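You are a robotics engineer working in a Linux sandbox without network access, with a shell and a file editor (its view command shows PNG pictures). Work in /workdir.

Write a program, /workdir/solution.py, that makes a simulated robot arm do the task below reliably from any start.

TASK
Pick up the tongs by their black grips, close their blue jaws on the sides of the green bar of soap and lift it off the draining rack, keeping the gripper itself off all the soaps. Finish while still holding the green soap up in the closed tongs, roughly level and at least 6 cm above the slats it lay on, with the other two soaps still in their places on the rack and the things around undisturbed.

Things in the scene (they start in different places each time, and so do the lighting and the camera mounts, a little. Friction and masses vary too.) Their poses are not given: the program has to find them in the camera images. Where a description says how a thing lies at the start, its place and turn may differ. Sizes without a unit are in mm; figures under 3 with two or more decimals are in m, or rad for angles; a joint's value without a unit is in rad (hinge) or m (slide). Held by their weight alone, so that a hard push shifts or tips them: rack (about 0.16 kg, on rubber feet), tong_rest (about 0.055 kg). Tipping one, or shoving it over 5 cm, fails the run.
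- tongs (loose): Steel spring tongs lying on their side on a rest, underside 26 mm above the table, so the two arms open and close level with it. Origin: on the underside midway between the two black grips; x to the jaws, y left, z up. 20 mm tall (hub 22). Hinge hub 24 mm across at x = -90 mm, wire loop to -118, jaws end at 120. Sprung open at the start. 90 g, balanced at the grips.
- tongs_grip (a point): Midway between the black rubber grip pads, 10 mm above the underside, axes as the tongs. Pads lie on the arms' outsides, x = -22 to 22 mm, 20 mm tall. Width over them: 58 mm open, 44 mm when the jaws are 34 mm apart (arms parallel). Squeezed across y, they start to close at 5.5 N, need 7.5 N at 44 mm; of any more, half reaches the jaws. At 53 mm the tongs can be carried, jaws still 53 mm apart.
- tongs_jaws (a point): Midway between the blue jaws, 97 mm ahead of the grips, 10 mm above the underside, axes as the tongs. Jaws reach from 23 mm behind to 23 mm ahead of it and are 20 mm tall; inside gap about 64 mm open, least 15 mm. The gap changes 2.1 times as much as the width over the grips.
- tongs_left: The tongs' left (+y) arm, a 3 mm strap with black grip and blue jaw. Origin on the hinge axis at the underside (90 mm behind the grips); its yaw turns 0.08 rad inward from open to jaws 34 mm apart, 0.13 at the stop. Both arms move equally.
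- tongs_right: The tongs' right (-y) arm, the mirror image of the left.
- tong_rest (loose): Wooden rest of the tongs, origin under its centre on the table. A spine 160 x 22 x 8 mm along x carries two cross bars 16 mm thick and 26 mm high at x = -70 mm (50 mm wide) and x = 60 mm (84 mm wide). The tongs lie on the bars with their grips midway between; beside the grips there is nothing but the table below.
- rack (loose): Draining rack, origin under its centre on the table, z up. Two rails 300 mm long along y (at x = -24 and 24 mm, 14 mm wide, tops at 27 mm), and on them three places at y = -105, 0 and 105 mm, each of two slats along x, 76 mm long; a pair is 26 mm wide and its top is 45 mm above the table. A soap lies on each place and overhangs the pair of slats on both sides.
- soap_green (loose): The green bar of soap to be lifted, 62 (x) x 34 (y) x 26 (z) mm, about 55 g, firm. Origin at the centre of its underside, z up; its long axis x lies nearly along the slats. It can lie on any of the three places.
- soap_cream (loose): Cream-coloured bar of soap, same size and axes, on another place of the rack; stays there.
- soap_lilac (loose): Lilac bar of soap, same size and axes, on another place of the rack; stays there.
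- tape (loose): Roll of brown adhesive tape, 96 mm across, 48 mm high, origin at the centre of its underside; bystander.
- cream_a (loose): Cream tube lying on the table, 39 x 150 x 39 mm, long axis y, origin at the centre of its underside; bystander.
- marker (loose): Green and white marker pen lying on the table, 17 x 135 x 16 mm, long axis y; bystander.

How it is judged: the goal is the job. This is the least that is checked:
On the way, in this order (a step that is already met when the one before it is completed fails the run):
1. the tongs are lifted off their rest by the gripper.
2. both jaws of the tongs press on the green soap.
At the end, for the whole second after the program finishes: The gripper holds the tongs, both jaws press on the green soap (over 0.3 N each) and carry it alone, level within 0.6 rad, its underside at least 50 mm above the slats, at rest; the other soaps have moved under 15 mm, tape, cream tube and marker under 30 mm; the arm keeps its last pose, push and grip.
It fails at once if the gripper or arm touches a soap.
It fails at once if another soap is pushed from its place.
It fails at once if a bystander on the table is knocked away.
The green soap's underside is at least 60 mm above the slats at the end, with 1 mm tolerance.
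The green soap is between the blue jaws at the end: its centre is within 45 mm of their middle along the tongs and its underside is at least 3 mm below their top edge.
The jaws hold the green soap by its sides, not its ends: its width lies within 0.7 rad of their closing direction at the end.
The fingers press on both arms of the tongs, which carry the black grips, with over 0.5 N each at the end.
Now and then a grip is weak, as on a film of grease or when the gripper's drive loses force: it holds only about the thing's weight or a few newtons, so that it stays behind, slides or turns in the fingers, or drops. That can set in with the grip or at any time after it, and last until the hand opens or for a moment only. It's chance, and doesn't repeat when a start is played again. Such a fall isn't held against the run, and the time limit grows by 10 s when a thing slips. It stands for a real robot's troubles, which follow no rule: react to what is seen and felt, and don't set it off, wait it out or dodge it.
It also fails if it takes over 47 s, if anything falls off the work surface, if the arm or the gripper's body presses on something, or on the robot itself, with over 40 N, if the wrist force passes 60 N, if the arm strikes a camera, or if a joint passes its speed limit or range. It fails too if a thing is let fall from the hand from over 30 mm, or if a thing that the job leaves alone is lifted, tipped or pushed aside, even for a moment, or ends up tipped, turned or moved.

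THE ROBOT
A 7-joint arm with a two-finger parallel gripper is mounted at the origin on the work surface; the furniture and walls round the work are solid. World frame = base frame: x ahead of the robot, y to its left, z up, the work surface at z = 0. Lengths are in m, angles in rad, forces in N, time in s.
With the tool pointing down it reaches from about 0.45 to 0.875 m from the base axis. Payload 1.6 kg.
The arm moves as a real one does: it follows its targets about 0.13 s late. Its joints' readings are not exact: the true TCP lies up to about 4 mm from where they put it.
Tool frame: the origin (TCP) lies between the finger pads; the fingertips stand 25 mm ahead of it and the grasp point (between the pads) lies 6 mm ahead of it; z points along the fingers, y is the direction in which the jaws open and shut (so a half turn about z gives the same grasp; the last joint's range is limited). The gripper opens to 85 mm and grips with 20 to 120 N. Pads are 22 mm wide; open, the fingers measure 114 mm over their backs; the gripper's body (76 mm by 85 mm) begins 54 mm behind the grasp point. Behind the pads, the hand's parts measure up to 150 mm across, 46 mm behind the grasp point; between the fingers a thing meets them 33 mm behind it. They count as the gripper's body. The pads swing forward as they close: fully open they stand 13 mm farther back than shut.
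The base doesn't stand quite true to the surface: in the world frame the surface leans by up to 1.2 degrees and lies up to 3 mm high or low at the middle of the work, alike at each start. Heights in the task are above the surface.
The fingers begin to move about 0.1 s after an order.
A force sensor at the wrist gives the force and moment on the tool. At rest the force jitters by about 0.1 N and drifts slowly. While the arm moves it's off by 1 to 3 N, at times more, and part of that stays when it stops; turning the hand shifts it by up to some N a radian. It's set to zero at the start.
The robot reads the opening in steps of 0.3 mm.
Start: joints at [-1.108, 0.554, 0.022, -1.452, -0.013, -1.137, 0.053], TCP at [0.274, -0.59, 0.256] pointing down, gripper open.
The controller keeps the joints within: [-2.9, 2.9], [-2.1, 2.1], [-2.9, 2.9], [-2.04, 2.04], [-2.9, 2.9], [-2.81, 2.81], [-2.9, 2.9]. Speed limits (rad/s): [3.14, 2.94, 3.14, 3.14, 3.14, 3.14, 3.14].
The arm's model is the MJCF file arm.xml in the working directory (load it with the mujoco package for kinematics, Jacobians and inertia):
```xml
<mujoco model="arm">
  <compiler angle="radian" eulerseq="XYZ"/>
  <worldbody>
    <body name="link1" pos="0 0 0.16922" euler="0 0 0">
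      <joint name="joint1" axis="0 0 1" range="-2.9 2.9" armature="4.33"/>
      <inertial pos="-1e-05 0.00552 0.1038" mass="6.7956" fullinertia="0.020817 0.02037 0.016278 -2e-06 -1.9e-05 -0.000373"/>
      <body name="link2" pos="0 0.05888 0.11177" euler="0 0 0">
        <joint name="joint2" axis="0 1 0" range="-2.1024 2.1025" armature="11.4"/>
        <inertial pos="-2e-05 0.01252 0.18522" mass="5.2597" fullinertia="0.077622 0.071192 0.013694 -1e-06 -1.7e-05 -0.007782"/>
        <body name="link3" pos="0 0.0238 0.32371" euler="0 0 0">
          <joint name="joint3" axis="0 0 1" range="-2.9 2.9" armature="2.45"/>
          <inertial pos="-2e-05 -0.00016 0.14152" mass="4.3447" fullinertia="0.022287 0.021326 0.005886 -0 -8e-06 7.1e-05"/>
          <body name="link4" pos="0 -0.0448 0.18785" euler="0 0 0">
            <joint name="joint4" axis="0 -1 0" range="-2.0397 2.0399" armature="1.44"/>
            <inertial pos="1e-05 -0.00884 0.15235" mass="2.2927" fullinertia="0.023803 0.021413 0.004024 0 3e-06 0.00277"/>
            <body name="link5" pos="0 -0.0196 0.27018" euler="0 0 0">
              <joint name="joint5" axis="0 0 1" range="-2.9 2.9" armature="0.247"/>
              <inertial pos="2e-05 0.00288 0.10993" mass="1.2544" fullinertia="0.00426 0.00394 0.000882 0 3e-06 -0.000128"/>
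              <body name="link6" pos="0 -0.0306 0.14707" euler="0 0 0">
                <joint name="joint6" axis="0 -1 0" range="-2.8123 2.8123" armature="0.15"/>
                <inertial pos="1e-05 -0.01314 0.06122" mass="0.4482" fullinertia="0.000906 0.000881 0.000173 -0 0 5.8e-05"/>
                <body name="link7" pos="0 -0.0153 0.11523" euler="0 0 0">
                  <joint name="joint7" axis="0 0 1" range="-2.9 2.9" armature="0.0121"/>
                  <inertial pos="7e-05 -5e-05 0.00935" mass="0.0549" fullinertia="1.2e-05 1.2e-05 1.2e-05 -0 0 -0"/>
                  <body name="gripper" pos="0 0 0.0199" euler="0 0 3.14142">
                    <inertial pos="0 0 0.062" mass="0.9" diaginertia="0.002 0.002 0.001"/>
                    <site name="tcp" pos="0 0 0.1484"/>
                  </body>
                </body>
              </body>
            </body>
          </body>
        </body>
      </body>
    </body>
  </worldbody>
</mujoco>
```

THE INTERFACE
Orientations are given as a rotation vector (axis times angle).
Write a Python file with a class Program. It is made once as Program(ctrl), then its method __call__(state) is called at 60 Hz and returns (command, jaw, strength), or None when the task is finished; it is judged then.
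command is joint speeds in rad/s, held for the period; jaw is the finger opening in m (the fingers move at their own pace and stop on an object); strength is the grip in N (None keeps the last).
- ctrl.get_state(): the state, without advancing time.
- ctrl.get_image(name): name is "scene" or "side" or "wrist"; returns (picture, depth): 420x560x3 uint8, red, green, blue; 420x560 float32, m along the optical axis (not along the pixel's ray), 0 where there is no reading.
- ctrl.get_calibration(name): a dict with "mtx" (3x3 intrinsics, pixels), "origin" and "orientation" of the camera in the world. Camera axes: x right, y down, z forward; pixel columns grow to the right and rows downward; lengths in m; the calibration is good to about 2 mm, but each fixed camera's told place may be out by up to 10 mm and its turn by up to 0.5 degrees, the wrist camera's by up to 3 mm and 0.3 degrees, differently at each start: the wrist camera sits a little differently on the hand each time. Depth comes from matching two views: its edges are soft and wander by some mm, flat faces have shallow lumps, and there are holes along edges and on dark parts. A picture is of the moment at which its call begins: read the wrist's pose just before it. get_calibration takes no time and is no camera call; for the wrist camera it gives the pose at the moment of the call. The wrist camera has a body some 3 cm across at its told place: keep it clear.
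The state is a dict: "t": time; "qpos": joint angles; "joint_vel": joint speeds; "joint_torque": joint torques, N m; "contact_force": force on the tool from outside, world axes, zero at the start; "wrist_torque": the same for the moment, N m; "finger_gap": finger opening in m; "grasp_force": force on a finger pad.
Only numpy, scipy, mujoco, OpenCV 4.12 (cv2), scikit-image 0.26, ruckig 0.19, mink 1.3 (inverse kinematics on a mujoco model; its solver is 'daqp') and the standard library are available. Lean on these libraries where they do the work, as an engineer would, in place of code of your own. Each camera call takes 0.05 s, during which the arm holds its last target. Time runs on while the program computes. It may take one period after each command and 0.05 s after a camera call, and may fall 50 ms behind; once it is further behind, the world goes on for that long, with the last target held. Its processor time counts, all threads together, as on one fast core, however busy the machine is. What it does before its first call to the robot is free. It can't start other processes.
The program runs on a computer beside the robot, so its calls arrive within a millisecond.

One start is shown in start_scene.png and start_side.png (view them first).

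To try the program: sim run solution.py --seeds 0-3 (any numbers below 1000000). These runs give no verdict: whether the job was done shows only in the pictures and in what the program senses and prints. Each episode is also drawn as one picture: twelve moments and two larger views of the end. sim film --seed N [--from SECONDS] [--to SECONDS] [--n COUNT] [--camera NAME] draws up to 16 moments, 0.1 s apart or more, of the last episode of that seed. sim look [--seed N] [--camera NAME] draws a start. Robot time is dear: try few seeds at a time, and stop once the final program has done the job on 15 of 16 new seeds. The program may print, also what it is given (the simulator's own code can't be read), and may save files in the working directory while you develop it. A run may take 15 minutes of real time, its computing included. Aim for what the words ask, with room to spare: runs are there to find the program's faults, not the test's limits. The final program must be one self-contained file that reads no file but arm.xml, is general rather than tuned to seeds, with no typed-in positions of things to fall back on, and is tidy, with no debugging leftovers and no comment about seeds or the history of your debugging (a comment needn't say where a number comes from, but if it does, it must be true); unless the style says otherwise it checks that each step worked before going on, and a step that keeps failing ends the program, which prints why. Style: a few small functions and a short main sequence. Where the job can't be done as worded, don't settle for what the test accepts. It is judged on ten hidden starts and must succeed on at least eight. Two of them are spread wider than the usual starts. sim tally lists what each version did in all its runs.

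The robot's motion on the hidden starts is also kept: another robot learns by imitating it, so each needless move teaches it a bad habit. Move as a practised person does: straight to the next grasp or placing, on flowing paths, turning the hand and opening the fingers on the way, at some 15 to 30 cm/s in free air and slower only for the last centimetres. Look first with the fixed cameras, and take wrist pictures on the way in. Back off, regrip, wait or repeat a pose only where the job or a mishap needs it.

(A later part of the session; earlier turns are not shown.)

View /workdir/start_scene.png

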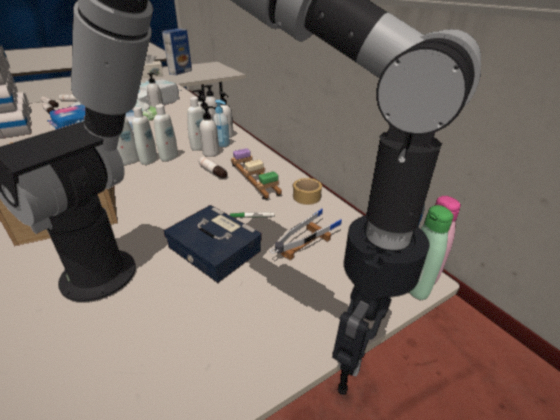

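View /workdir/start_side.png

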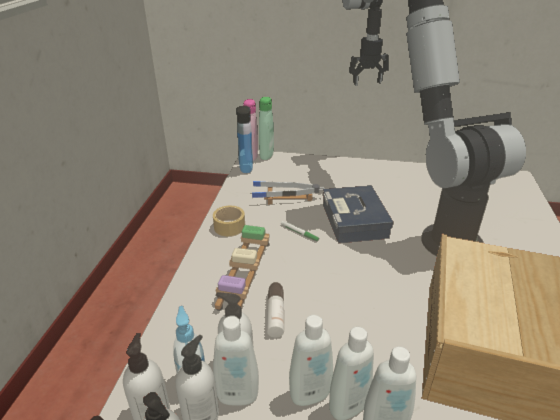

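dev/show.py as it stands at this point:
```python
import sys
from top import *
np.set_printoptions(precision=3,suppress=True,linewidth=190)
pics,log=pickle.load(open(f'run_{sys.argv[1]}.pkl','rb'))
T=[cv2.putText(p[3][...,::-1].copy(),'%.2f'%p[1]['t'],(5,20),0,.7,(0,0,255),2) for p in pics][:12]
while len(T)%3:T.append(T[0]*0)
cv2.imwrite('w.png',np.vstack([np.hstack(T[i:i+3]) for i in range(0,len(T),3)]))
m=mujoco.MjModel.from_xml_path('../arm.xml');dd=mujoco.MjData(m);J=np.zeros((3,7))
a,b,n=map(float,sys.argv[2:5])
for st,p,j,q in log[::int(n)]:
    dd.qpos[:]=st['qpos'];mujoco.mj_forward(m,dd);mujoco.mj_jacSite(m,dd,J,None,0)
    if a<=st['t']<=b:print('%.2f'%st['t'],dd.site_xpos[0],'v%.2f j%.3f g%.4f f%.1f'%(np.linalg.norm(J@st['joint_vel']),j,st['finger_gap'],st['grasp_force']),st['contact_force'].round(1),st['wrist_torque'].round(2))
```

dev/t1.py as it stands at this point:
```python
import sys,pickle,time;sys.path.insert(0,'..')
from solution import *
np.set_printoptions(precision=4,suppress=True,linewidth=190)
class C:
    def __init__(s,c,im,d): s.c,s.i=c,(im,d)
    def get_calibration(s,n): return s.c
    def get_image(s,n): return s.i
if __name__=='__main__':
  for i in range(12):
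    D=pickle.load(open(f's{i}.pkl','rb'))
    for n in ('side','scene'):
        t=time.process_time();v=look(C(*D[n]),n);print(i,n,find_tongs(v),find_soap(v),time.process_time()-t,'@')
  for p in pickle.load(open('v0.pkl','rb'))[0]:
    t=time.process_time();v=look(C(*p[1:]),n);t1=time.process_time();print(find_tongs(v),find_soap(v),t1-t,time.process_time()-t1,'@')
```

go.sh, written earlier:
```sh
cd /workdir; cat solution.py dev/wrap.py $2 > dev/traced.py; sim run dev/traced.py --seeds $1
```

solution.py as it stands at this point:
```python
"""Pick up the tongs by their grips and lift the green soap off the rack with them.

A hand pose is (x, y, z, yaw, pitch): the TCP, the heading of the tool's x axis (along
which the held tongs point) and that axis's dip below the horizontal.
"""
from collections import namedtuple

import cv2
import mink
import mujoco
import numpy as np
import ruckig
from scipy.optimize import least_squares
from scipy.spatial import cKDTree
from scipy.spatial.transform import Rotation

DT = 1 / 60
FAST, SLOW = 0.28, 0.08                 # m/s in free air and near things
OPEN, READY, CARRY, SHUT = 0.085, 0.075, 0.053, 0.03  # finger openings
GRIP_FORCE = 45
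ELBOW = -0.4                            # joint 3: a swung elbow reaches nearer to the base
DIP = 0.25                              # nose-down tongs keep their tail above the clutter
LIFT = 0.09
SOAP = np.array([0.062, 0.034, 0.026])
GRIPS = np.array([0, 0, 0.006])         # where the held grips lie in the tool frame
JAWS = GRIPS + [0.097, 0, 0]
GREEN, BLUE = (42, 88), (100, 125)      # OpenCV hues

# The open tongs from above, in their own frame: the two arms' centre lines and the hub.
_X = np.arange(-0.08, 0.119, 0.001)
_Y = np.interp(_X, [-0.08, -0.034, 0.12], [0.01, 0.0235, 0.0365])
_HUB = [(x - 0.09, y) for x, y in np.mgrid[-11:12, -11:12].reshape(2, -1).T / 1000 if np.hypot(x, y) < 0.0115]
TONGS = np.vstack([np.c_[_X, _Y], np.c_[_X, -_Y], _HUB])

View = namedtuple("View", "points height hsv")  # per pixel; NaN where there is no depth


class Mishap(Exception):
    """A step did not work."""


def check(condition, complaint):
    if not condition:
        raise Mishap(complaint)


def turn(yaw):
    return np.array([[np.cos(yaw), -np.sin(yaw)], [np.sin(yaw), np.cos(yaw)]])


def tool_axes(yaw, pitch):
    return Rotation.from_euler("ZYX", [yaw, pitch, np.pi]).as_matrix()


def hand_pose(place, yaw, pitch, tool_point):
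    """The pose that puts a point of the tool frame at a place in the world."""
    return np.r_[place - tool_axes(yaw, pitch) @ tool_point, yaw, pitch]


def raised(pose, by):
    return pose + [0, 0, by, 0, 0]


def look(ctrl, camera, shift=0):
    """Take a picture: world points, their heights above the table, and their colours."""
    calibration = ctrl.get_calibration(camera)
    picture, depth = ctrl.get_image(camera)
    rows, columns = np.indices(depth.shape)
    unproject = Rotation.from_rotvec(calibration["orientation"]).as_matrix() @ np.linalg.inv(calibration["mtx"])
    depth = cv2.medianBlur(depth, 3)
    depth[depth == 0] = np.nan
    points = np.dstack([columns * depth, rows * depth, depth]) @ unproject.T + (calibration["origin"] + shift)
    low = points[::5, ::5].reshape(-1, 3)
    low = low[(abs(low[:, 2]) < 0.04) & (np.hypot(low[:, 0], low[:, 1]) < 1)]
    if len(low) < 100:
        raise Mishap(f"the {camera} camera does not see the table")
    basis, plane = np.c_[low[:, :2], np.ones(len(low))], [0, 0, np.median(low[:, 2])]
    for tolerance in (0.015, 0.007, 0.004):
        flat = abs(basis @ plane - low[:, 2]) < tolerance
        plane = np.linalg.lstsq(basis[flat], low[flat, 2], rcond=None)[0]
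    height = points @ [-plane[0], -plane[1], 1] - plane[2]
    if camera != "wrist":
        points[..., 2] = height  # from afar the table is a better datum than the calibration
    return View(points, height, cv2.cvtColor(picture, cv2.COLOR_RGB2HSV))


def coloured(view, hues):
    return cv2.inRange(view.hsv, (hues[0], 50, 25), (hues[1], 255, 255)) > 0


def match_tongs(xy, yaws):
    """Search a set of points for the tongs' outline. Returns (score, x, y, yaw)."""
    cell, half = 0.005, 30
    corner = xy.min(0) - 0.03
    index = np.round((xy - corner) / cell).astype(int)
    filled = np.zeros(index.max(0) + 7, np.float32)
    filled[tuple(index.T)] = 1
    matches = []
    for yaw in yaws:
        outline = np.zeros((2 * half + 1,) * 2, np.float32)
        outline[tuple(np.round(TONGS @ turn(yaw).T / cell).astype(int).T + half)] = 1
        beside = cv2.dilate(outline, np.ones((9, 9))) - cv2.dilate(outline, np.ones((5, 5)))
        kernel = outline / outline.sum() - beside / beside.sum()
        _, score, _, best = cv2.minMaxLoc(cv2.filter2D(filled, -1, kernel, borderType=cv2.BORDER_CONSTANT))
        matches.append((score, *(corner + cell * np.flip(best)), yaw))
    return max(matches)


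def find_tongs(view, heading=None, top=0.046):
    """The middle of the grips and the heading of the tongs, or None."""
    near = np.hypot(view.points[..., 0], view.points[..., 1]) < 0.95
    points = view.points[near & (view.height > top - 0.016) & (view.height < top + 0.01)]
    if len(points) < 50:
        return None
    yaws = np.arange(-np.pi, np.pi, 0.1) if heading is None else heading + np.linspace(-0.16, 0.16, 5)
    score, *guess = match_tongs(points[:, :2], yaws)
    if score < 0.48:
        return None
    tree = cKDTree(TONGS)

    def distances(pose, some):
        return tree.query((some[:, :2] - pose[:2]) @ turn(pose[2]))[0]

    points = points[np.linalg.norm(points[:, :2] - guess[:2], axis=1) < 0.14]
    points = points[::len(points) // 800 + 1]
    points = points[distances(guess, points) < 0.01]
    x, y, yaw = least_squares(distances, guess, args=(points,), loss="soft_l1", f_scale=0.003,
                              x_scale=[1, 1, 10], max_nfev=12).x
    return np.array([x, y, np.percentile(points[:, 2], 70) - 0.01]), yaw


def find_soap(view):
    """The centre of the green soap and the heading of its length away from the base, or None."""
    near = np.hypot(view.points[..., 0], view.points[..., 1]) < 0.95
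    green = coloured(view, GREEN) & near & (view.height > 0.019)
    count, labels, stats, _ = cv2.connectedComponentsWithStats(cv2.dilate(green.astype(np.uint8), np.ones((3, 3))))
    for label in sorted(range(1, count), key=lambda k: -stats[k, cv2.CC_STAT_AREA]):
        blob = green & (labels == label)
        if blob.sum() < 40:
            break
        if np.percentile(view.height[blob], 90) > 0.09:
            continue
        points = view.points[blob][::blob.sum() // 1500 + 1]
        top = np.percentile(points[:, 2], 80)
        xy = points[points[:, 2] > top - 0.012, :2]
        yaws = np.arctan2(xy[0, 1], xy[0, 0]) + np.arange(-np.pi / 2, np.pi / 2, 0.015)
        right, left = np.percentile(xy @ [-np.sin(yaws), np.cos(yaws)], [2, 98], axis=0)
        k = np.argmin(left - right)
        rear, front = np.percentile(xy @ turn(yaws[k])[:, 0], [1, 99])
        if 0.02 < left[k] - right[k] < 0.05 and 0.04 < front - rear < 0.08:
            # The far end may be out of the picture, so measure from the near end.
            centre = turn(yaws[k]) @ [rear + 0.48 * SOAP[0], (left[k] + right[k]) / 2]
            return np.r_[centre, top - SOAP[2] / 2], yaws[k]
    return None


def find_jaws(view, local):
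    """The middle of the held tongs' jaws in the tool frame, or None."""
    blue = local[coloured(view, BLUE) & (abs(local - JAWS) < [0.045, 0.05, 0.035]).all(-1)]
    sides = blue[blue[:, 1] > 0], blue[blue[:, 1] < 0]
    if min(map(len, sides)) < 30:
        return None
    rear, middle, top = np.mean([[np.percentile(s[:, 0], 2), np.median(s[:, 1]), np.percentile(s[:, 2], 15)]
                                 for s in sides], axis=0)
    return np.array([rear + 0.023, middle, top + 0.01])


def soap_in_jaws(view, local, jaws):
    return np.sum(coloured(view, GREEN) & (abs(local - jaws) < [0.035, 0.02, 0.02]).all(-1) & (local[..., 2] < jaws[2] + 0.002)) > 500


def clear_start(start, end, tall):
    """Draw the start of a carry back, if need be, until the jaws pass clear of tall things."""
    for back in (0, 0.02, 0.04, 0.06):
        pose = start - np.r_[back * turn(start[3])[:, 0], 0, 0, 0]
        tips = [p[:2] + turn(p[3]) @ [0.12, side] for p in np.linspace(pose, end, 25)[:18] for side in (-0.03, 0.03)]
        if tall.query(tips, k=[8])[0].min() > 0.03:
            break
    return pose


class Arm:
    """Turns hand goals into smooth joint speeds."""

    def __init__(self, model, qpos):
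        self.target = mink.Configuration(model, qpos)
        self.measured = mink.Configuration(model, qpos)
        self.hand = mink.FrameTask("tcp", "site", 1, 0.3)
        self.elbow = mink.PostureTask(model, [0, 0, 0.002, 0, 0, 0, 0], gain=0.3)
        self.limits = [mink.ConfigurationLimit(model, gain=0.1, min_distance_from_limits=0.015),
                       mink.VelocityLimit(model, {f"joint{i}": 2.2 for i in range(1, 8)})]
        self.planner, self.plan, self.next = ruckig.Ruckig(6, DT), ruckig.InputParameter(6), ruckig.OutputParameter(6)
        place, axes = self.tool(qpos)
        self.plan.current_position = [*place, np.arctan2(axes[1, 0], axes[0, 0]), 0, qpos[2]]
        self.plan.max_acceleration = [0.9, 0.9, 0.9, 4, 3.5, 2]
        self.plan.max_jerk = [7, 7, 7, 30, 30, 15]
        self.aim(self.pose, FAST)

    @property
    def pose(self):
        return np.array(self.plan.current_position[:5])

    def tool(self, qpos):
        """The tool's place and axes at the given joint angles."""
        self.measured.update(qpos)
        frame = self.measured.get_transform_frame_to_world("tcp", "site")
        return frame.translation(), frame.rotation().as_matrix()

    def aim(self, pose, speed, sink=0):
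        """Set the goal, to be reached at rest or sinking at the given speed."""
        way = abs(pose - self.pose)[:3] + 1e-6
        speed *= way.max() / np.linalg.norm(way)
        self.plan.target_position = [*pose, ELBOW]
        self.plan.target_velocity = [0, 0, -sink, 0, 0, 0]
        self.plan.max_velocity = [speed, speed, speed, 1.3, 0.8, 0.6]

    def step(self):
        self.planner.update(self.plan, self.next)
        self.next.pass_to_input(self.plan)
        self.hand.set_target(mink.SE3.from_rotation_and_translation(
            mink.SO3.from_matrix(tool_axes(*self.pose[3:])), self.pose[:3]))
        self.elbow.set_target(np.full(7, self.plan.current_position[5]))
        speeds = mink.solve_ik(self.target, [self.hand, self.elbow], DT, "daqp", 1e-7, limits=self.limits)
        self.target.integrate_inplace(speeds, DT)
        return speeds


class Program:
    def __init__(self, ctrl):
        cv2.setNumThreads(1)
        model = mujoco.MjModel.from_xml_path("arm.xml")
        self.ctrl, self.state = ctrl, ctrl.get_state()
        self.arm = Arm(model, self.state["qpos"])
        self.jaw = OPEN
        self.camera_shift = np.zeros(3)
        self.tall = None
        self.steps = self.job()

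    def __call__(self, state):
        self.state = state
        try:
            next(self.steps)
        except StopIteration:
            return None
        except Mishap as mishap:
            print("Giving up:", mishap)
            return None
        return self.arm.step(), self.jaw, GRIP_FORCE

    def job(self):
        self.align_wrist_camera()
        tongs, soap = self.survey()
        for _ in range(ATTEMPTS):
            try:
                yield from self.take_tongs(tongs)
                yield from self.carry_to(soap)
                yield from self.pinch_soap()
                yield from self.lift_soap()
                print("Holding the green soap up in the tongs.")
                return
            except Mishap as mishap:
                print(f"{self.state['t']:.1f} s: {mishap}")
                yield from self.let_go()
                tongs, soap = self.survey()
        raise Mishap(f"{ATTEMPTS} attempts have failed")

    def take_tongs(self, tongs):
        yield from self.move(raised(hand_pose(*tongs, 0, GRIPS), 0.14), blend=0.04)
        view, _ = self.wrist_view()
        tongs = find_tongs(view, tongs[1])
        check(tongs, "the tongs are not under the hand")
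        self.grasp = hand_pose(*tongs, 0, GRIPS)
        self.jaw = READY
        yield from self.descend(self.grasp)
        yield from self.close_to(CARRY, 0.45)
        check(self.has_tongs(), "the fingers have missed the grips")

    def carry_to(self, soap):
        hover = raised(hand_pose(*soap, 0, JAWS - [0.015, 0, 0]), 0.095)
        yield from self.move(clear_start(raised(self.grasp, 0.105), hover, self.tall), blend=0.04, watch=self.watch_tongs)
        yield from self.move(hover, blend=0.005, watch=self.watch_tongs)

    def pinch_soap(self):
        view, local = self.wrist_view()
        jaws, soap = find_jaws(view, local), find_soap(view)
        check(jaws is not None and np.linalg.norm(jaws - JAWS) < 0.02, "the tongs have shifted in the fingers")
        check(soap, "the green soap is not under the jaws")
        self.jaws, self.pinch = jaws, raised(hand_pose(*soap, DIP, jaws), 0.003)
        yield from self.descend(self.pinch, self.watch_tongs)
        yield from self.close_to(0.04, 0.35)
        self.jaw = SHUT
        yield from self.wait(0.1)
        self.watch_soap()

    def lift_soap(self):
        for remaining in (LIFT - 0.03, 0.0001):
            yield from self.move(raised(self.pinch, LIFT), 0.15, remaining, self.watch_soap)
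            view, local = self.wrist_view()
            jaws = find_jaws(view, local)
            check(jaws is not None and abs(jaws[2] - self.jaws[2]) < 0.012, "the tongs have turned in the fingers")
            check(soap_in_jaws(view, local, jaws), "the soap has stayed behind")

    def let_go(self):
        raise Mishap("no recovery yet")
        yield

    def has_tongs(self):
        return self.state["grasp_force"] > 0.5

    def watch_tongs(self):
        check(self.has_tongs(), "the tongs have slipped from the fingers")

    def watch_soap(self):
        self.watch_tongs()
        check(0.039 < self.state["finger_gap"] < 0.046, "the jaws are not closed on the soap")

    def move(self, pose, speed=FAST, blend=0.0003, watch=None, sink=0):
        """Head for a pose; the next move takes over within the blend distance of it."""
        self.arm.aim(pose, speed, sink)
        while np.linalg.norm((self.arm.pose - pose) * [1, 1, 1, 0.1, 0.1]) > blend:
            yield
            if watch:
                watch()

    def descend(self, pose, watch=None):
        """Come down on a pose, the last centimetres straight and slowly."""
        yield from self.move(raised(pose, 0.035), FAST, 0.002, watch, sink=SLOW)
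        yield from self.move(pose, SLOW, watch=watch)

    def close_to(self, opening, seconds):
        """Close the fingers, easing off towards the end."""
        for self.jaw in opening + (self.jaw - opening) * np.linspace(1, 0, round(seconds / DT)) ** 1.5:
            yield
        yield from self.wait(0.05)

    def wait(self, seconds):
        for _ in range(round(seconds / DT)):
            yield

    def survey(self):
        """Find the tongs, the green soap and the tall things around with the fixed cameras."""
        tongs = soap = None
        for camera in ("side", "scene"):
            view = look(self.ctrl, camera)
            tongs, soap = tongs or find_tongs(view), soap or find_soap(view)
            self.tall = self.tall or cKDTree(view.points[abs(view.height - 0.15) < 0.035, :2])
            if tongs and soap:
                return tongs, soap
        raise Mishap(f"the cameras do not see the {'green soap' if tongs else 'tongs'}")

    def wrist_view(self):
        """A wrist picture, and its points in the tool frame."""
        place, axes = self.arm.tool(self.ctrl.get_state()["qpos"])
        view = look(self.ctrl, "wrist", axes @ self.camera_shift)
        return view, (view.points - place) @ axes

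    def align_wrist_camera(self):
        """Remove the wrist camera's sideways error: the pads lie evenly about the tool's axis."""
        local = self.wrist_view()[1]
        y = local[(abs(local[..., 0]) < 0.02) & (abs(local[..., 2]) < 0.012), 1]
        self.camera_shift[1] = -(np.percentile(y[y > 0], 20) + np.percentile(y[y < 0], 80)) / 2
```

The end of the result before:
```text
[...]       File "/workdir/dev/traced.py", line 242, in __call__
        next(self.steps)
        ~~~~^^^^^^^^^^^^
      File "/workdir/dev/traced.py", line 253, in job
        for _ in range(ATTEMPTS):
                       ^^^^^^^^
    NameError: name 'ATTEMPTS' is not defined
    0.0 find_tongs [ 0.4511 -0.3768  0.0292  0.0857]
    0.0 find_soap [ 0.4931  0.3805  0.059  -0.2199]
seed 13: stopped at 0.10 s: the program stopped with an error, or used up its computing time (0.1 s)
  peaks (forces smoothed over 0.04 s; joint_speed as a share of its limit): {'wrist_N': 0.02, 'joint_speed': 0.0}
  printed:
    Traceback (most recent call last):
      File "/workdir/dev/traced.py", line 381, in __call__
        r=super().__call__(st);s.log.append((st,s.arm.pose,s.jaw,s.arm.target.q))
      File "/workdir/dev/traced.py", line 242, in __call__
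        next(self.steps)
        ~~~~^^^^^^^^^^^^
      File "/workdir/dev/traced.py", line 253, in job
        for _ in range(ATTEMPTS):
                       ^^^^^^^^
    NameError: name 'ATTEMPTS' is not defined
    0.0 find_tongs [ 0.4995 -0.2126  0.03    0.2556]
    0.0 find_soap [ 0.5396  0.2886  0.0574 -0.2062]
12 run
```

```bash
cd /workdir; grep -q '^ATTEMPTS' solution.py || sed -i 's/^LIFT = 0.09/LIFT = 0.09\nATTEMPTS = 4/' solution.py; sh dev/go.sh 11-13
```

```text
seed 11: ran (9.67 s, 0.19 s of it while the program computed)
  peaks (forces smoothed over 0.04 s; joint_speed as a share of its limit): {'wrist_N': 10.37, 'joint_speed': 0.23}
  printed:
    0.0 find_tongs [ 0.42   -0.3327  0.0294 -0.5376]
    0.0 find_soap [ 0.5749  0.126   0.0576 -0.2357]
    1.46 find_tongs [ 0.396  -0.3332  0.0341 -0.5123]
    3.17 clear_start [ 0.396  -0.3332  0.1451 -0.5123  0.    ]
    5.69 find_jaws [ 0.0981 -0.      0.007 ]
    5.69 find_soap [ 0.5588  0.1202  0.0566 -0.2601]
    7.76 find_jaws [ 0.0979 -0.      0.0094]
    7.76 soap_in_jaws [ True]
    8.32 find_jaws [0.098  0.     0.0093]
    8.32 soap_in_jaws [ True]
    Holding the green soap up in the tongs.
    end gap 0.0427 force 45.7 shift -0.0007 q3,q4 min [-0.4012 -1.9837] dev/run_17001583.pkl
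seed 12: ran (10.73 s, 0.33 s of it while the program computed)
  peaks (forces smoothed over 0.04 s; joint_speed as a share of its limit): {'wrist_N': 10.2, 'joint_speed': 0.34}
  printed:
    0.0 find_tongs [ 0.4511 -0.3768  0.0292  0.0857]
    0.0 find_soap [ 0.4931  0.3805  0.059  -0.2199]
    1.53 find_tongs [ 0.4461 -0.3793  0.0381  0.0833]
    3.23 clear_start [ 0.4461 -0.3793  0.1491  0.0833  0.    ]
    6.77 find_jaws [0.0954 0.0001 0.0085]
    6.77 find_soap [ 0.4946  0.3759  0.0606 -0.2091]
    8.82 find_jaws [ 0.0953 -0.      0.011 ]
    8.82 soap_in_jaws [ True]
    9.38 find_jaws [0.0953 0.0001 0.0109]
    9.38 soap_in_jaws [ True]
    Holding the green soap up in the tongs.
    end gap 0.0421 force 45.7 shift 0.0003 q3,q4 min [-0.4996 -2.0244] dev/run_17002787.pkl
seed 13: ran (10.38 s, 0.27 s of it while the program computed)
  peaks (forces smoothed over 0.04 s; joint_speed as a share of its limit): {'wrist_N': 7.14, 'joint_speed': 0.25}
  printed:
    0.0 find_tongs [ 0.4995 -0.2126  0.03    0.2556]
    0.0 find_soap [ 0.5396  0.2886  0.0574 -0.2062]
    2.05 find_tongs [ 0.5025 -0.2155  0.0365  0.2685]
    3.78 clear_start [ 0.5025 -0.2155  0.1475  0.2685  0.    ]
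    6.42 find_jaws [0.096  0.0001 0.0077]
    6.42 find_soap [ 0.547   0.2889  0.0594 -0.17  ]
    8.47 find_jaws [0.0958 0.0003 0.0101]
    8.47 soap_in_jaws [ True]
    9.03 find_jaws [0.0959 0.0002 0.0101]
    9.03 soap_in_jaws [ True]
    Holding the green soap up in the tongs.
    end gap 0.0421 force 45.7 shift -0.0014 q3,q4 min [-0.401  -1.9137] dev/run_17001652.pkl
seed 11 drawn, picture: /workdir/pics/film_30_11.png
seed 12 drawn, picture: /workdir/pics/film_30_12.png
seed 13 drawn, picture: /workdir/pics/film_30_13.png
3 run
```

View /workdir/pics/film_30_12.png

```bash
cd /workdir/dev; python show.py 17002787 1.3 3.6 3;python show.py 17002787 6.5 10 5
python - <<'E'
from t1 import *
D=pickle.load(open('s4.pkl','rb'))
A=np.zeros((1400,900),np.float32)
for n in ('side','scene'):
    v=look(C(*D[n]),n);p=v.points[(v.height>.03)&(v.height<.3)&(abs(v.points[...,0]-.45)<.44)&(abs(v.points[...,1])<.69)]
    np.maximum.at(A,(((.7-p[:,1])*1000).astype(int),(p[:,0]*1000).astype(int)),p[:,2])
A=cv2.applyColorMap((cv2.dilate(A,np.ones((3,3)))*850).astype(np.uint8),cv2.COLORMAP_TURBO);A[::100]=128;A[:,::100]=128;cv2.imwrite('top.png',A)
E
```

View /workdir/dev/top.png

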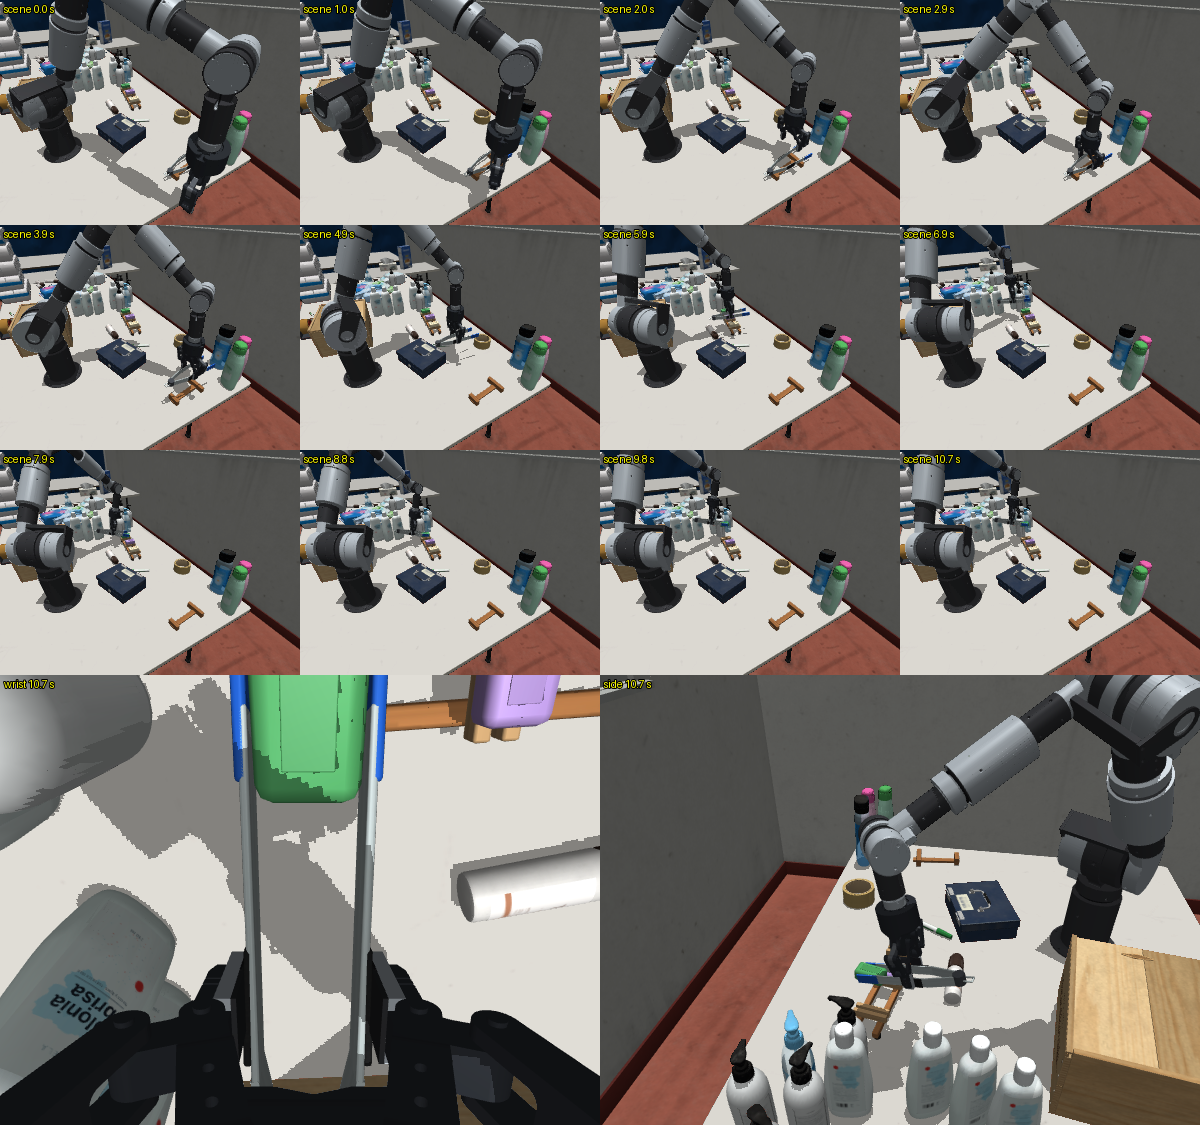

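```text
1.33 [ 0.376 -0.467  0.212] v0.27 j0.085 g0.0850 f0.0 [ 2.  -0.6  0.5] [ 0.05 -0.01 -0.02]
1.38 [ 0.384 -0.457  0.209] v0.27 j0.085 g0.0850 f0.0 [ 0.6 -2.2 -0.4] [ 0.03  0.   -0.01]
1.43 [ 0.392 -0.447  0.205] v0.27 j0.085 g0.0850 f0.0 [ 2.1 -0.1  1.1] [ 0.02  0.03 -0.02]
1.48 [ 0.4   -0.437  0.202] v0.27 j0.085 g0.0850 f0.0 [1.1 2.1 0.4] [ 0.02  0.01 -0.02]
1.53 [ 0.409 -0.426  0.198] v0.27 j0.075 g0.0850 f0.0 [-0.7  0.4  0.6] [ 0.03  0.   -0.01]
1.63 [ 0.424 -0.408  0.192] v0.19 j0.075 g0.0850 f0.0 [ 0.1 -1.2  0.9] [ 0.11 -0.05 -0.01]
1.68 [ 0.429 -0.401  0.19 ] v0.17 j0.075 g0.0850 f0.0 [-1.3 -1.5  1.5] [ 0.04  0.01 -0.01]
1.73 [ 0.434 -0.395  0.187] v0.18 j0.075 g0.0795 f0.0 [-0.9 -2.2  0.4] [ 0.05  0.03 -0.03]
1.78 [ 0.44  -0.389  0.184] v0.19 j0.075 g0.0752 f0.0 [ 0.6 -0.4  1.3] [ 0.08  0.01 -0.03]
1.83 [ 0.445 -0.383  0.179] v0.18 j0.075 g0.0749 f0.0 [ 1.2 -0.4  1.2] [ 0.1   0.   -0.02]
1.88 [ 0.45  -0.38   0.172] v0.19 j0.075 g0.0749 f0.0 [1.2 0.6 1.7] [ 0.11 -0.02 -0.03]
1.93 [ 0.452 -0.378  0.162] v0.21 j0.075 g0.0749 f0.0 [1.2 1.1 1.5] [ 0.08 -0.03 -0.03]
1.98 [ 0.452 -0.377  0.151] v0.24 j0.075 g0.0749 f0.0 [ 1.5 -0.2  0.1] [ 0.06  0.01 -0.03]
2.03 [ 0.452 -0.377  0.139] v0.25 j0.075 g0.0749 f0.0 [ 1.6 -1.4  0.8] [ 0.05  0.02 -0.03]
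2.08 [ 0.451 -0.377  0.126] v0.25 j0.075 g0.0749 f0.0 [ 3.7 -0.9  1.5] [ 0.06  0.01 -0.02]
2.13 [ 0.451 -0.377  0.114] v0.23 j0.075 g0.0749 f0.0 [ 2.3  0.3 -0. ] [ 0.06  0.03 -0.03]
2.18 [ 0.45  -0.376  0.103] v0.20 j0.075 g0.0749 f0.0 [ 1.8 -1.  -0.9] [ 0.05  0.01 -0.03]
2.23 [ 0.449 -0.377  0.094] v0.16 j0.075 g0.0749 f0.0 [ 1.7  0.1 -1.5] [ 0.06  0.02 -0.02]
2.28 [ 0.448 -0.377  0.088] v0.12 j0.075 g0.0749 f0.0 [ 0.6 -1.8 -0.8] [ 0.07  0.02 -0.02]
2.33 [ 0.448 -0.378  0.083] v0.09 j0.075 g0.0749 f0.0 [ 0.7 -1.9 -1.5] [ 0.05  0.02 -0.02]
2.38 [ 0.448 -0.379  0.079] v0.07 j0.075 g0.0749 f0.0 [ 1.5 -1.4 -0.4] [ 0.03  0.02 -0.03]
2.43 [ 0.448 -0.379  0.075] v0.07 j0.075 g0.0749 f0.0 [ 0.1 -1.5 -1.4] [ 0.04  0.02 -0.03]
2.48 [ 0.448 -0.379  0.072] v0.08 j0.075 g0.0749 f0.0 [ 1.1 -1.7 -0.3] [ 0.02  0.05 -0.04]
2.53 [ 0.448 -0.38   0.068] v0.08 j0.075 g0.0749 f0.0 [ 1.  -1.5  0.5] [ 0.06  0.02 -0.03]
2.58 [ 0.447 -0.38   0.064] v0.08 j0.075 g0.0749 f0.0 [ 0.8 -0.9  0.7] [ 0.05  0.01 -0.03]
2.63 [ 0.447 -0.38   0.059] v0.09 j0.075 g0.0749 f0.0 [ 0.4 -0.1 -0.2] [ 0.03  0.02 -0.02]
2.68 [ 0.447 -0.38   0.055] v0.08 j0.075 g0.0749 f0.0 [ 0.9 -0.6 -1. ] [ 0.06  0.03 -0.03]
2.73 [ 0.447 -0.38   0.051] v0.08 j0.075 g0.0749 f0.0 [ 0.6 -0.5 -0. ] [ 0.02  0.03 -0.03]
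2.78 [ 0.447 -0.38   0.048] v0.06 j0.071 g0.0749 f0.0 [-0.2 -1.1 -0.9] [ 0.05  0.02 -0.03]
2.83 [ 0.446 -0.379  0.046] v0.03 j0.068 g0.0749 f0.0 [ 0.7 -0.7 -0.6] [ 0.04  0.04 -0.04]
2.88 [ 0.446 -0.379  0.044] v0.01 j0.065 g0.0731 f0.0 [ 0.6 -0.7 -0.4] [ 0.05  0.05 -0.04]
2.93 [ 0.446 -0.379  0.044] v0.00 j0.062 g0.0694 f0.0 [ 0.8 -0.9  0.2] [ 0.05  0.04 -0.05]
2.98 [ 0.447 -0.38   0.044] v0.00 j0.059 g0.0663 f0.0 [ 1.  -0.8  0.1] [ 0.04  0.05 -0.05]
3.03 [ 0.447 -0.38   0.044] v0.00 j0.057 g0.0632 f0.0 [ 1.  -1.  -0.1] [ 0.05  0.04 -0.04]
3.08 [ 0.447 -0.38   0.044] v0.00 j0.055 g0.0602 f0.0 [ 1.  -1.2 -0.1] [ 0.02  0.04 -0.05]
3.13 [ 0.447 -0.38   0.045] v0.01 j0.053 g0.0580 f5.9 [ 1.3 -0.6  8. ] [ 0.19 -0.   -0.07]
3.18 [ 0.447 -0.38   0.045] v0.01 j0.053 g0.0559 f6.4 [ 1.7 -0.6 10.5] [ 0.25 -0.2  -0.05]
3.23 [ 0.447 -0.38   0.045] v0.00 j0.053 g0.0543 f6.5 [ 1.2 -0.5  9.1] [ 0.22 -0.12 -0.01]
3.28 [ 0.447 -0.38   0.045] v0.00 j0.053 g0.0531 f6.8 [ 1.  -0.2 10.4] [ 0.23 -0.11 -0.01]
3.33 [ 0.447 -0.38   0.046] v0.00 j0.053 g0.0531 f6.7 [ 1.1 -0.1  8.9] [ 0.22 -0.11  0.  ]
3.38 [ 0.447 -0.38   0.046] v0.00 j0.053 g0.0531 f6.2 [ 1.  -0.4  5.1] [ 0.16 -0.08  0.01]
3.43 [ 0.447 -0.38   0.046] v0.02 j0.053 g0.0531 f5.5 [ 0.6 -1.  -1.5] [ 0.03  0.02 -0.03]
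3.48 [ 0.446 -0.38   0.047] v0.05 j0.053 g0.0531 f5.5 [ 0.1 -0.7 -1.9] [ 0.04  0.02 -0.03]
3.53 [ 0.445 -0.38   0.051] v0.09 j0.053 g0.0531 f5.5 [ 0.2 -0.4 -1.7] [ 0.03  0.02 -0.03]
3.58 [ 0.445 -0.379  0.057] v0.14 j0.053 g0.0531 f5.5 [ 0.  -0.9 -2.8] [ 0.04  0.06 -0.03]
6.57 [0.419 0.324 0.161] v0.28 j0.053 g0.0531 f5.5 [-1.6 -1.2 -2.1] [ 0.03  0.02 -0.02]
6.65 [0.419 0.347 0.161] v0.27 j0.053 g0.0531 f5.5 [ 0.3 -2.6  1.3] [ 0.08 -0.   -0.02]
6.73 [0.418 0.368 0.161] v0.22 j0.053 g0.0531 f5.5 [ 1.2 -0.2  1. ] [ 0.09  0.03 -0.03]
6.87 [0.416 0.389 0.161] v0.09 j0.053 g0.0531 f5.5 [-0.2  0.5 -0.1] [ 0.14  0.01 -0.02]
6.95 [0.415 0.394 0.161] v0.05 j0.053 g0.0531 f5.5 [ 1.1  0.5 -0.8] [ 0.05  0.03 -0.04]
7.03 [0.413 0.397 0.16 ] v0.05 j0.053 g0.0531 f5.5 [ 1.1 -0.4 -1.1] [ 0.05  0.01 -0.03]
7.12 [0.411 0.399 0.158] v0.05 j0.053 g0.0531 f5.5 [-0.2 -0.4 -0.5] [ 0.06  0.01 -0.03]
7.20 [0.41  0.398 0.154] v0.05 j0.053 g0.0531 f5.5 [-1.3 -1.   0.9] [ 0.02 -0.03 -0.03]
7.28 [0.409 0.398 0.15 ] v0.05 j0.053 g0.0531 f5.5 [-0.7 -0.4 -0.6] [ 0.01 -0.11 -0.01]
7.37 [0.409 0.397 0.145] v0.06 j0.053 g0.0531 f5.5 [ 0.7 -1.5 -0.5] [ 0.   -0.16 -0.03]
7.45 [0.409 0.395 0.14 ] v0.06 j0.053 g0.0531 f5.5 [ 1.1 -1.5  0.3] [-0.01 -0.2  -0.02]
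7.53 [0.408 0.395 0.135] v0.06 j0.053 g0.0531 f5.5 [ 1.  -1.  -0.5] [-0.03 -0.2  -0.02]
7.62 [0.407 0.396 0.13 ] v0.07 j0.053 g0.0531 f5.5 [-0.3 -0.7  1.2] [ 0.01 -0.19 -0.03]
7.70 [0.407 0.396 0.124] v0.08 j0.053 g0.0531 f5.5 [ 1.  -0.6  0.1] [-0.   -0.21 -0.02]
7.78 [0.406 0.396 0.117] v0.09 j0.053 g0.0531 f5.5 [ 0.8 -0.5 -0.1] [-0.01 -0.2  -0.02]
7.87 [0.406 0.396 0.11 ] v0.08 j0.053 g0.0531 f5.5 [ 1.1 -0.3 -1. ] [-0.01 -0.19 -0.03]
7.95 [0.406 0.396 0.103] v0.08 j0.053 g0.0531 f5.5 [ 0.  -0.4 -0.3] [-0.01 -0.21 -0.02]
8.03 [0.406 0.395 0.098] v0.05 j0.049 g0.0531 f5.5 [ 0.2 -0.9 -1.5] [-0.02 -0.22 -0.01]
8.12 [0.406 0.395 0.096] v0.01 j0.045 g0.0516 f5.7 [-0.2 -0.7 -1.1] [-0.01 -0.2  -0.03]
8.20 [0.406 0.395 0.096] v0.00 j0.042 g0.0473 f7.2 [ 0.4 -0.8 -1.1] [-0.02 -0.18 -0.03]
8.28 [0.407 0.395 0.096] v0.00 j0.040 g0.0436 f7.8 [ 0.3 -1.  -0.7] [-0.05 -0.2  -0.04]
8.37 [0.407 0.395 0.096] v0.00 j0.030 g0.0421 f45.7 [-0.2 -0.6  0.2] [ 0.01 -0.15 -0.03]
8.45 [0.407 0.395 0.096] v0.00 j0.030 g0.0421 f45.4 [-0.  -0.5  0.2] [ 0.01 -0.13 -0.02]
8.53 [0.407 0.395 0.096] v0.00 j0.030 g0.0421 f45.5 [ 0.2 -1.  -0.4] [-0.08 -0.2  -0.03]
8.62 [0.407 0.395 0.096] v0.01 j0.030 g0.0421 f45.6 [-0.  -0.7 -1.3] [-0.04 -0.21 -0.02]
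8.70 [0.406 0.395 0.098] v0.04 j0.030 g0.0421 f45.6 [ 0.4 -0.4 -1.8] [ 0.02 -0.19 -0.04]
8.78 [0.406 0.394 0.104] v0.11 j0.030 g0.0421 f45.6 [-0.4 -0.9 -2.1] [-0.03 -0.18 -0.02]
8.92 [0.407 0.395 0.122] v0.12 j0.030 g0.0421 f45.7 [-0.3 -1.5  0.1] [ 0.01 -0.17 -0.03]
9.00 [0.408 0.395 0.131] v0.11 j0.030 g0.0421 f45.6 [ 0.7 -1.  -1.6] [-0.01 -0.18 -0.03]
9.08 [0.407 0.394 0.141] v0.14 j0.030 g0.0421 f45.6 [ 1.5 -0.6 -1.2] [-0.02 -0.16 -0.03]
9.17 [0.407 0.394 0.154] v0.15 j0.030 g0.0421 f45.6 [ 1.1 -2.  -1.8] [-0.01 -0.17 -0.04]
9.25 [0.407 0.395 0.166] v0.15 j0.030 g0.0421 f45.6 [ 0.2 -1.  -1.6] [-0.01 -0.15 -0.04]
9.33 [0.407 0.395 0.178] v0.12 j0.030 g0.0421 f45.6 [-0.2 -1.1 -0.6] [-0.   -0.16 -0.04]
```

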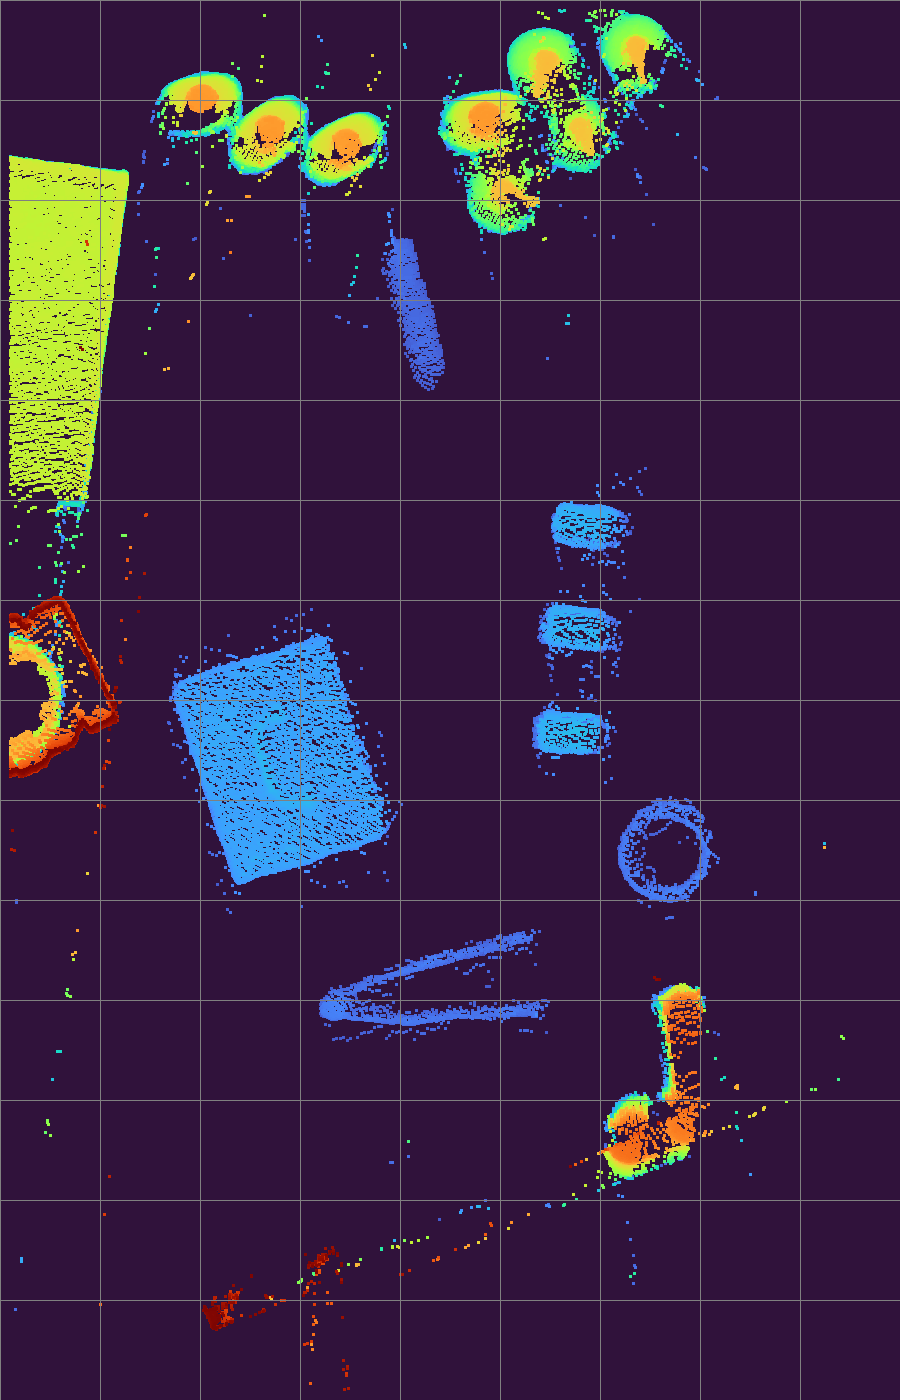

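```bash
cd /workdir; python - <<'E'
s=open('solution.py').read()
def rep(a,b):
    global s
    assert s.count(a)==1,a
    s=s.replace(a,b)
def between(a,b,new):
    global s
    i=s.index(a);j=s.index(b,i);s=s[:i]+new+s[j:]
between('def find_tongs','def find_soap','''def find_tongs(view, layers, heading=None):
    """The middle of the grips and the tongs' heading and dip, or None. Layers are height ranges to search."""
    near = np.hypot(view.points[..., 0], view.points[..., 1]) < 0.95
    yaws = np.arange(-np.pi, np.pi, 0.1) if heading is None else heading + np.linspace(-0.16, 0.16, 5)
    masks = [near & (view.height > low) & (view.height < high) for low, high in layers]
    matches = [match_tongs(view.points[mask, :2], yaws) if mask.sum() > 50 else (0,) for mask in masks]
    score, *guess = max(matches)
    if score < 0.48:
        return None
    tree = cKDTree(TONGS)

    def distances(pose, some):
        return tree.query((some[:, :2] - pose[:2]) @ turn(pose[2]))[0]

    mask = masks[matches.index(max(matches))]
    points = np.c_[view.points[mask], view.height[mask]]
    points = points[np.linalg.norm(points[:, :2] - guess[:2], axis=1) < 0.14]
    points = points[::len(points) // 1000 + 1]
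    points = points[distances(guess, points) < 0.01]
    fit = least_squares(distances, guess, args=(points,), loss="cauchy", f_scale=0.003, x_scale=[1, 1, 10], max_nfev=15)
    # A line along the arms' upper edge gives the height and the dip.
    along = (points[:, :2] - fit.x[:2]) @ turn(fit.x[2])[:, 0]
    stations = np.round(along / 0.02) * 0.02
    edge = [(np.percentile(points[stations == x, 2], 80), x) for x in np.unique(stations)]
    slope, top = siegelslopes(*np.transpose(edge))
    table = np.median(points[:, 2] - points[:, 3])
    grip_height = max(top - 0.011, table + 0.02)  # the fingertips must clear the table
    return np.r_[fit.x[:2], grip_height], fit.x[2], -np.arctan(slope)


''')
rep("from collections import namedtuple\n","from collections import namedtuple\nfrom contextlib import suppress\n")
rep("import Rotation\n","import Rotation\nfrom scipy.stats import siegelslopes\n")
rep("GREEN, BLUE =","ON_REST = [(0.03, 0.056)]               # heights at which to look for the tongs\nANYWHERE = ON_REST + [(0.01, 0.03), (0.012, 0.056), (0.02, 0.1)]\nGREEN, BLUE =")
between('    def job(self)','    def pinch_soap','''    def job(self):
        self.align_wrist_camera()
        self.survey(("side", "scene"))
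        for _ in range(ATTEMPTS):
            try:
                if not self.has_tongs():
                    yield from self.take_tongs()
                yield from self.pinch_soap()
                yield from self.lift_soap()
                print("Holding the green soap up in the tongs.")
                return
            except Mishap as mishap:
                print(f"{self.state['t']:.1f} s: {mishap}")
                yield from self.recover(regrip=isinstance(mishap, BadGrip))
        raise Mishap(f"{ATTEMPTS} attempts have failed")

    def take_tongs(self):
        place, yaw, _ = self.tongs
        yield from self.move(raised(hand_pose(place, yaw, 0, GRIPS), 0.14), blend=0.04)
        tongs = find_tongs(self.wrist_view()[0], self.layers, yaw)
        check(tongs, "the tongs are not under the hand")
        grasp = hand_pose(*tongs, GRIPS)
        self.jaw = READY
        yield from self.descend(grasp)
        self.arm.aim(raised(grasp, 0.004), 0.007)  # rise as the closing pads swing down
        yield from self.move_fingers(CARRY, 0.45)
        self.put_back = grasp
        self.watch_tongs()
        yield from self.move(self.way_out(), blend=0.04, watch=self.watch_tongs)

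''')
rep('''    def pinch_soap(self):
''','''    def pinch_soap(self):
        yield from self.move(self.over_soap(), blend=0.005, watch=self.watch_tongs)
''')
rep('"the tongs have shifted in the fingers")','"the tongs have shifted", BadGrip)')
rep('"the tongs have turned in the fingers")','"the tongs have turned", BadGrip)')
rep('self.close_to(0.04','self.move_fingers(0.04')
rep('''def close_to(self, opening, seconds):
        """Close the fingers,''','''def move_fingers(self, opening, seconds):
        """Bring the fingers to an opening,''')
between('    def let_go','    def has_tongs','''    def recover(self, regrip):
        """Set the soap down, and the tongs too if they need a new grip; then look again."""
        if self.jaw < CARRY and self.has_tongs():
            with suppress(Mishap):
                yield from self.move(self.pinch, SLOW, watch=self.watch_soap)
            yield from self.move_fingers(CARRY, 0.35)
        yield from self.rise()
        if regrip and self.has_tongs():
            with suppress(Mishap):
                yield from self.move(self.way_out(), blend=0.02, watch=self.watch_tongs)
                yield from self.descend(raised(self.put_back, 0.002), self.watch_tongs)
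            yield from self.move_fingers(READY, 0.35)
            yield from self.rise()
        if not self.has_tongs():
            self.jaw, self.layers = OPEN, ANYWHERE
        self.survey(("wrist", "side", "scene"))

    def over_soap(self):
        """The pose from which the wrist camera sees the soap between the jaws."""
        pose = hand_pose(*self.soap, 0, JAWS - [0.015, 0, 0])
        pose[2] = TRAVEL_HEIGHT
        return pose

    def way_out(self):
        """The pose above the tongs' place, drawn back if need be so that their jaws pass tall things."""
        x, y, _, yaw, _ = self.put_back
        for back in (0, 0.02, 0.04, 0.06):
            pose = np.array([x - back * np.cos(yaw), y - back * np.sin(yaw), TRAVEL_HEIGHT, yaw, 0])
            path = np.linspace(pose, self.over_soap(), 25)[:18]
            tips = [p[:2] + turn(p[3]) @ [0.12, side] for p in path for side in (-0.03, 0.03)]
            if self.tall.query(tips, k=[8])[0].min() > 0.03:
                break
        return pose

''')
between('def clear_start','class Arm','')
rep('LIFT = 0.09','TRAVEL_HEIGHT = 0.155\nLIFT = 0.09')
rep('''        check(0.039 < self.state["finger_gap"] < 0.046, "the jaws are not closed on the soap")
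''','''        check(self.state["finger_gap"] < 0.047, "the fingers fail to squeeze the tongs", BadGrip)
        check(self.state["finger_gap"] > 0.037, "the jaws are empty")
''')
rep('''def check(condition, complaint):
    if not condition:
        raise Mishap(complaint)''','''class BadGrip(Mishap):
    """The tongs need a new grip."""


def check(condition, complaint, kind=Mishap):
    if not condition:
        raise kind(complaint)''')
between('        self.arm.aim(pose, speed, sink)','    def descend','''        self.arm.aim(pose, speed, sink)
        force = self.state["contact_force"]
        try:
            while np.linalg.norm((self.arm.pose - pose) * [1, 1, 1, 0.1, 0.1]) > blend:
                if watch:
                    watch()
                check(np.linalg.norm(self.state["contact_force"]) < np.linalg.norm(force) + 18, "the hand has met something")
                yield
        except Mishap:
            self.arm.aim(self.arm.pose, speed)
            raise

    def rise(self):
        """Go straight up to where the wrist camera has an overview."""
        x, y, _, yaw, _ = self.arm.pose
        yield from self.move(np.array([x, y, 0.2, yaw, 0]), blend=0.01)

''')
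between('    def survey','    def wrist_view','''    def survey(self, cameras):
        """Find the green soap, the tongs unless they are in the hand, and the tall things around."""
        tongs, soap = self.tongs if self.has_tongs() else None, None
        for camera in cameras:
            view = look(self.ctrl, camera)
            tongs, soap = tongs or find_tongs(view, self.layers), soap or find_soap(view)
            self.tall = self.tall or cKDTree(view.points[abs(view.height - TRAVEL_HEIGHT) < 0.035, :2])
            if tongs and soap:
                break
        self.tongs, self.soap = tongs, soap or self.soap
        check(self.tongs, "the cameras do not see the tongs")
        check(self.soap, "the cameras do not see the green soap")

''')
rep("        self.tall = None\n","        self.layers = ON_REST\n        self.tongs = self.soap = self.tall = None\n        self.put_back = self.pinch = self.jaws = None\n")
open('solution.py','w').write(s)
E
sh dev/go.sh 2-3
```

```text
seed 2: ran (10.22 s, 0.25 s of it while the program computed)
  peaks (forces smoothed over 0.04 s; joint_speed as a share of its limit): {'wrist_N': 2.21, 'joint_speed': 0.24}
  printed:
    0.0 find_tongs [ 0.5229 -0.2473  0.0282  0.2361  0.0002]
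    0.0 find_soap [ 0.59    0.212   0.0556 -0.2521]
    1.97 find_tongs [ 0.5035 -0.2601  0.0336  0.2183  0.0135]
    6.23 find_jaws [0.0958 0.0001 0.0072]
    6.23 find_soap [ 0.5773  0.2028  0.057  -0.1931]
    8.3 find_jaws [0.0957 0.0003 0.0096]
    8.3 soap_in_jaws [ True]
    8.87 find_jaws [0.0957 0.0003 0.0095]
    8.87 soap_in_jaws [ True]
    Holding the green soap up in the tongs.
    end gap 0.0424 force 45.7 shift -0.0003 q3,q4 min [-0.4008 -1.8479] dev/run_17874976.pkl
seed 3: ran (9.52 s, 0.45 s of it while the program computed)
  peaks (forces smoothed over 0.04 s; joint_speed as a share of its limit): {'wrist_N': 2.39, 'joint_speed': 0.25}
  printed:
    0.0 find_tongs [ 0.58   -0.2192  0.0287 -0.0155  0.0093]
    0.0 find_soap [ 0.6631 -0.0243  0.0586  0.057 ]
    2.35 find_tongs [ 0.5814 -0.219   0.0351 -0.0123  0.0123]
    5.53 find_jaws [ 0.0964 -0.      0.0082]
    5.53 find_soap [ 0.6662 -0.0234  0.0584  0.069 ]
    7.6 find_jaws [ 0.0964 -0.      0.0108]
    7.6 soap_in_jaws [ True]
    8.17 find_jaws [ 0.0964 -0.      0.0106]
    8.17 soap_in_jaws [ True]
    Holding the green soap up in the tongs.
    end gap 0.0421 force 45.7 shift -0.0001 q3,q4 min [-0.4006 -1.6488] dev/run_17871419.pkl
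seed 2 drawn, picture: /workdir/pics/film_32_2.png
seed 3 drawn, picture: /workdir/pics/film_32_3.png
2 run
```

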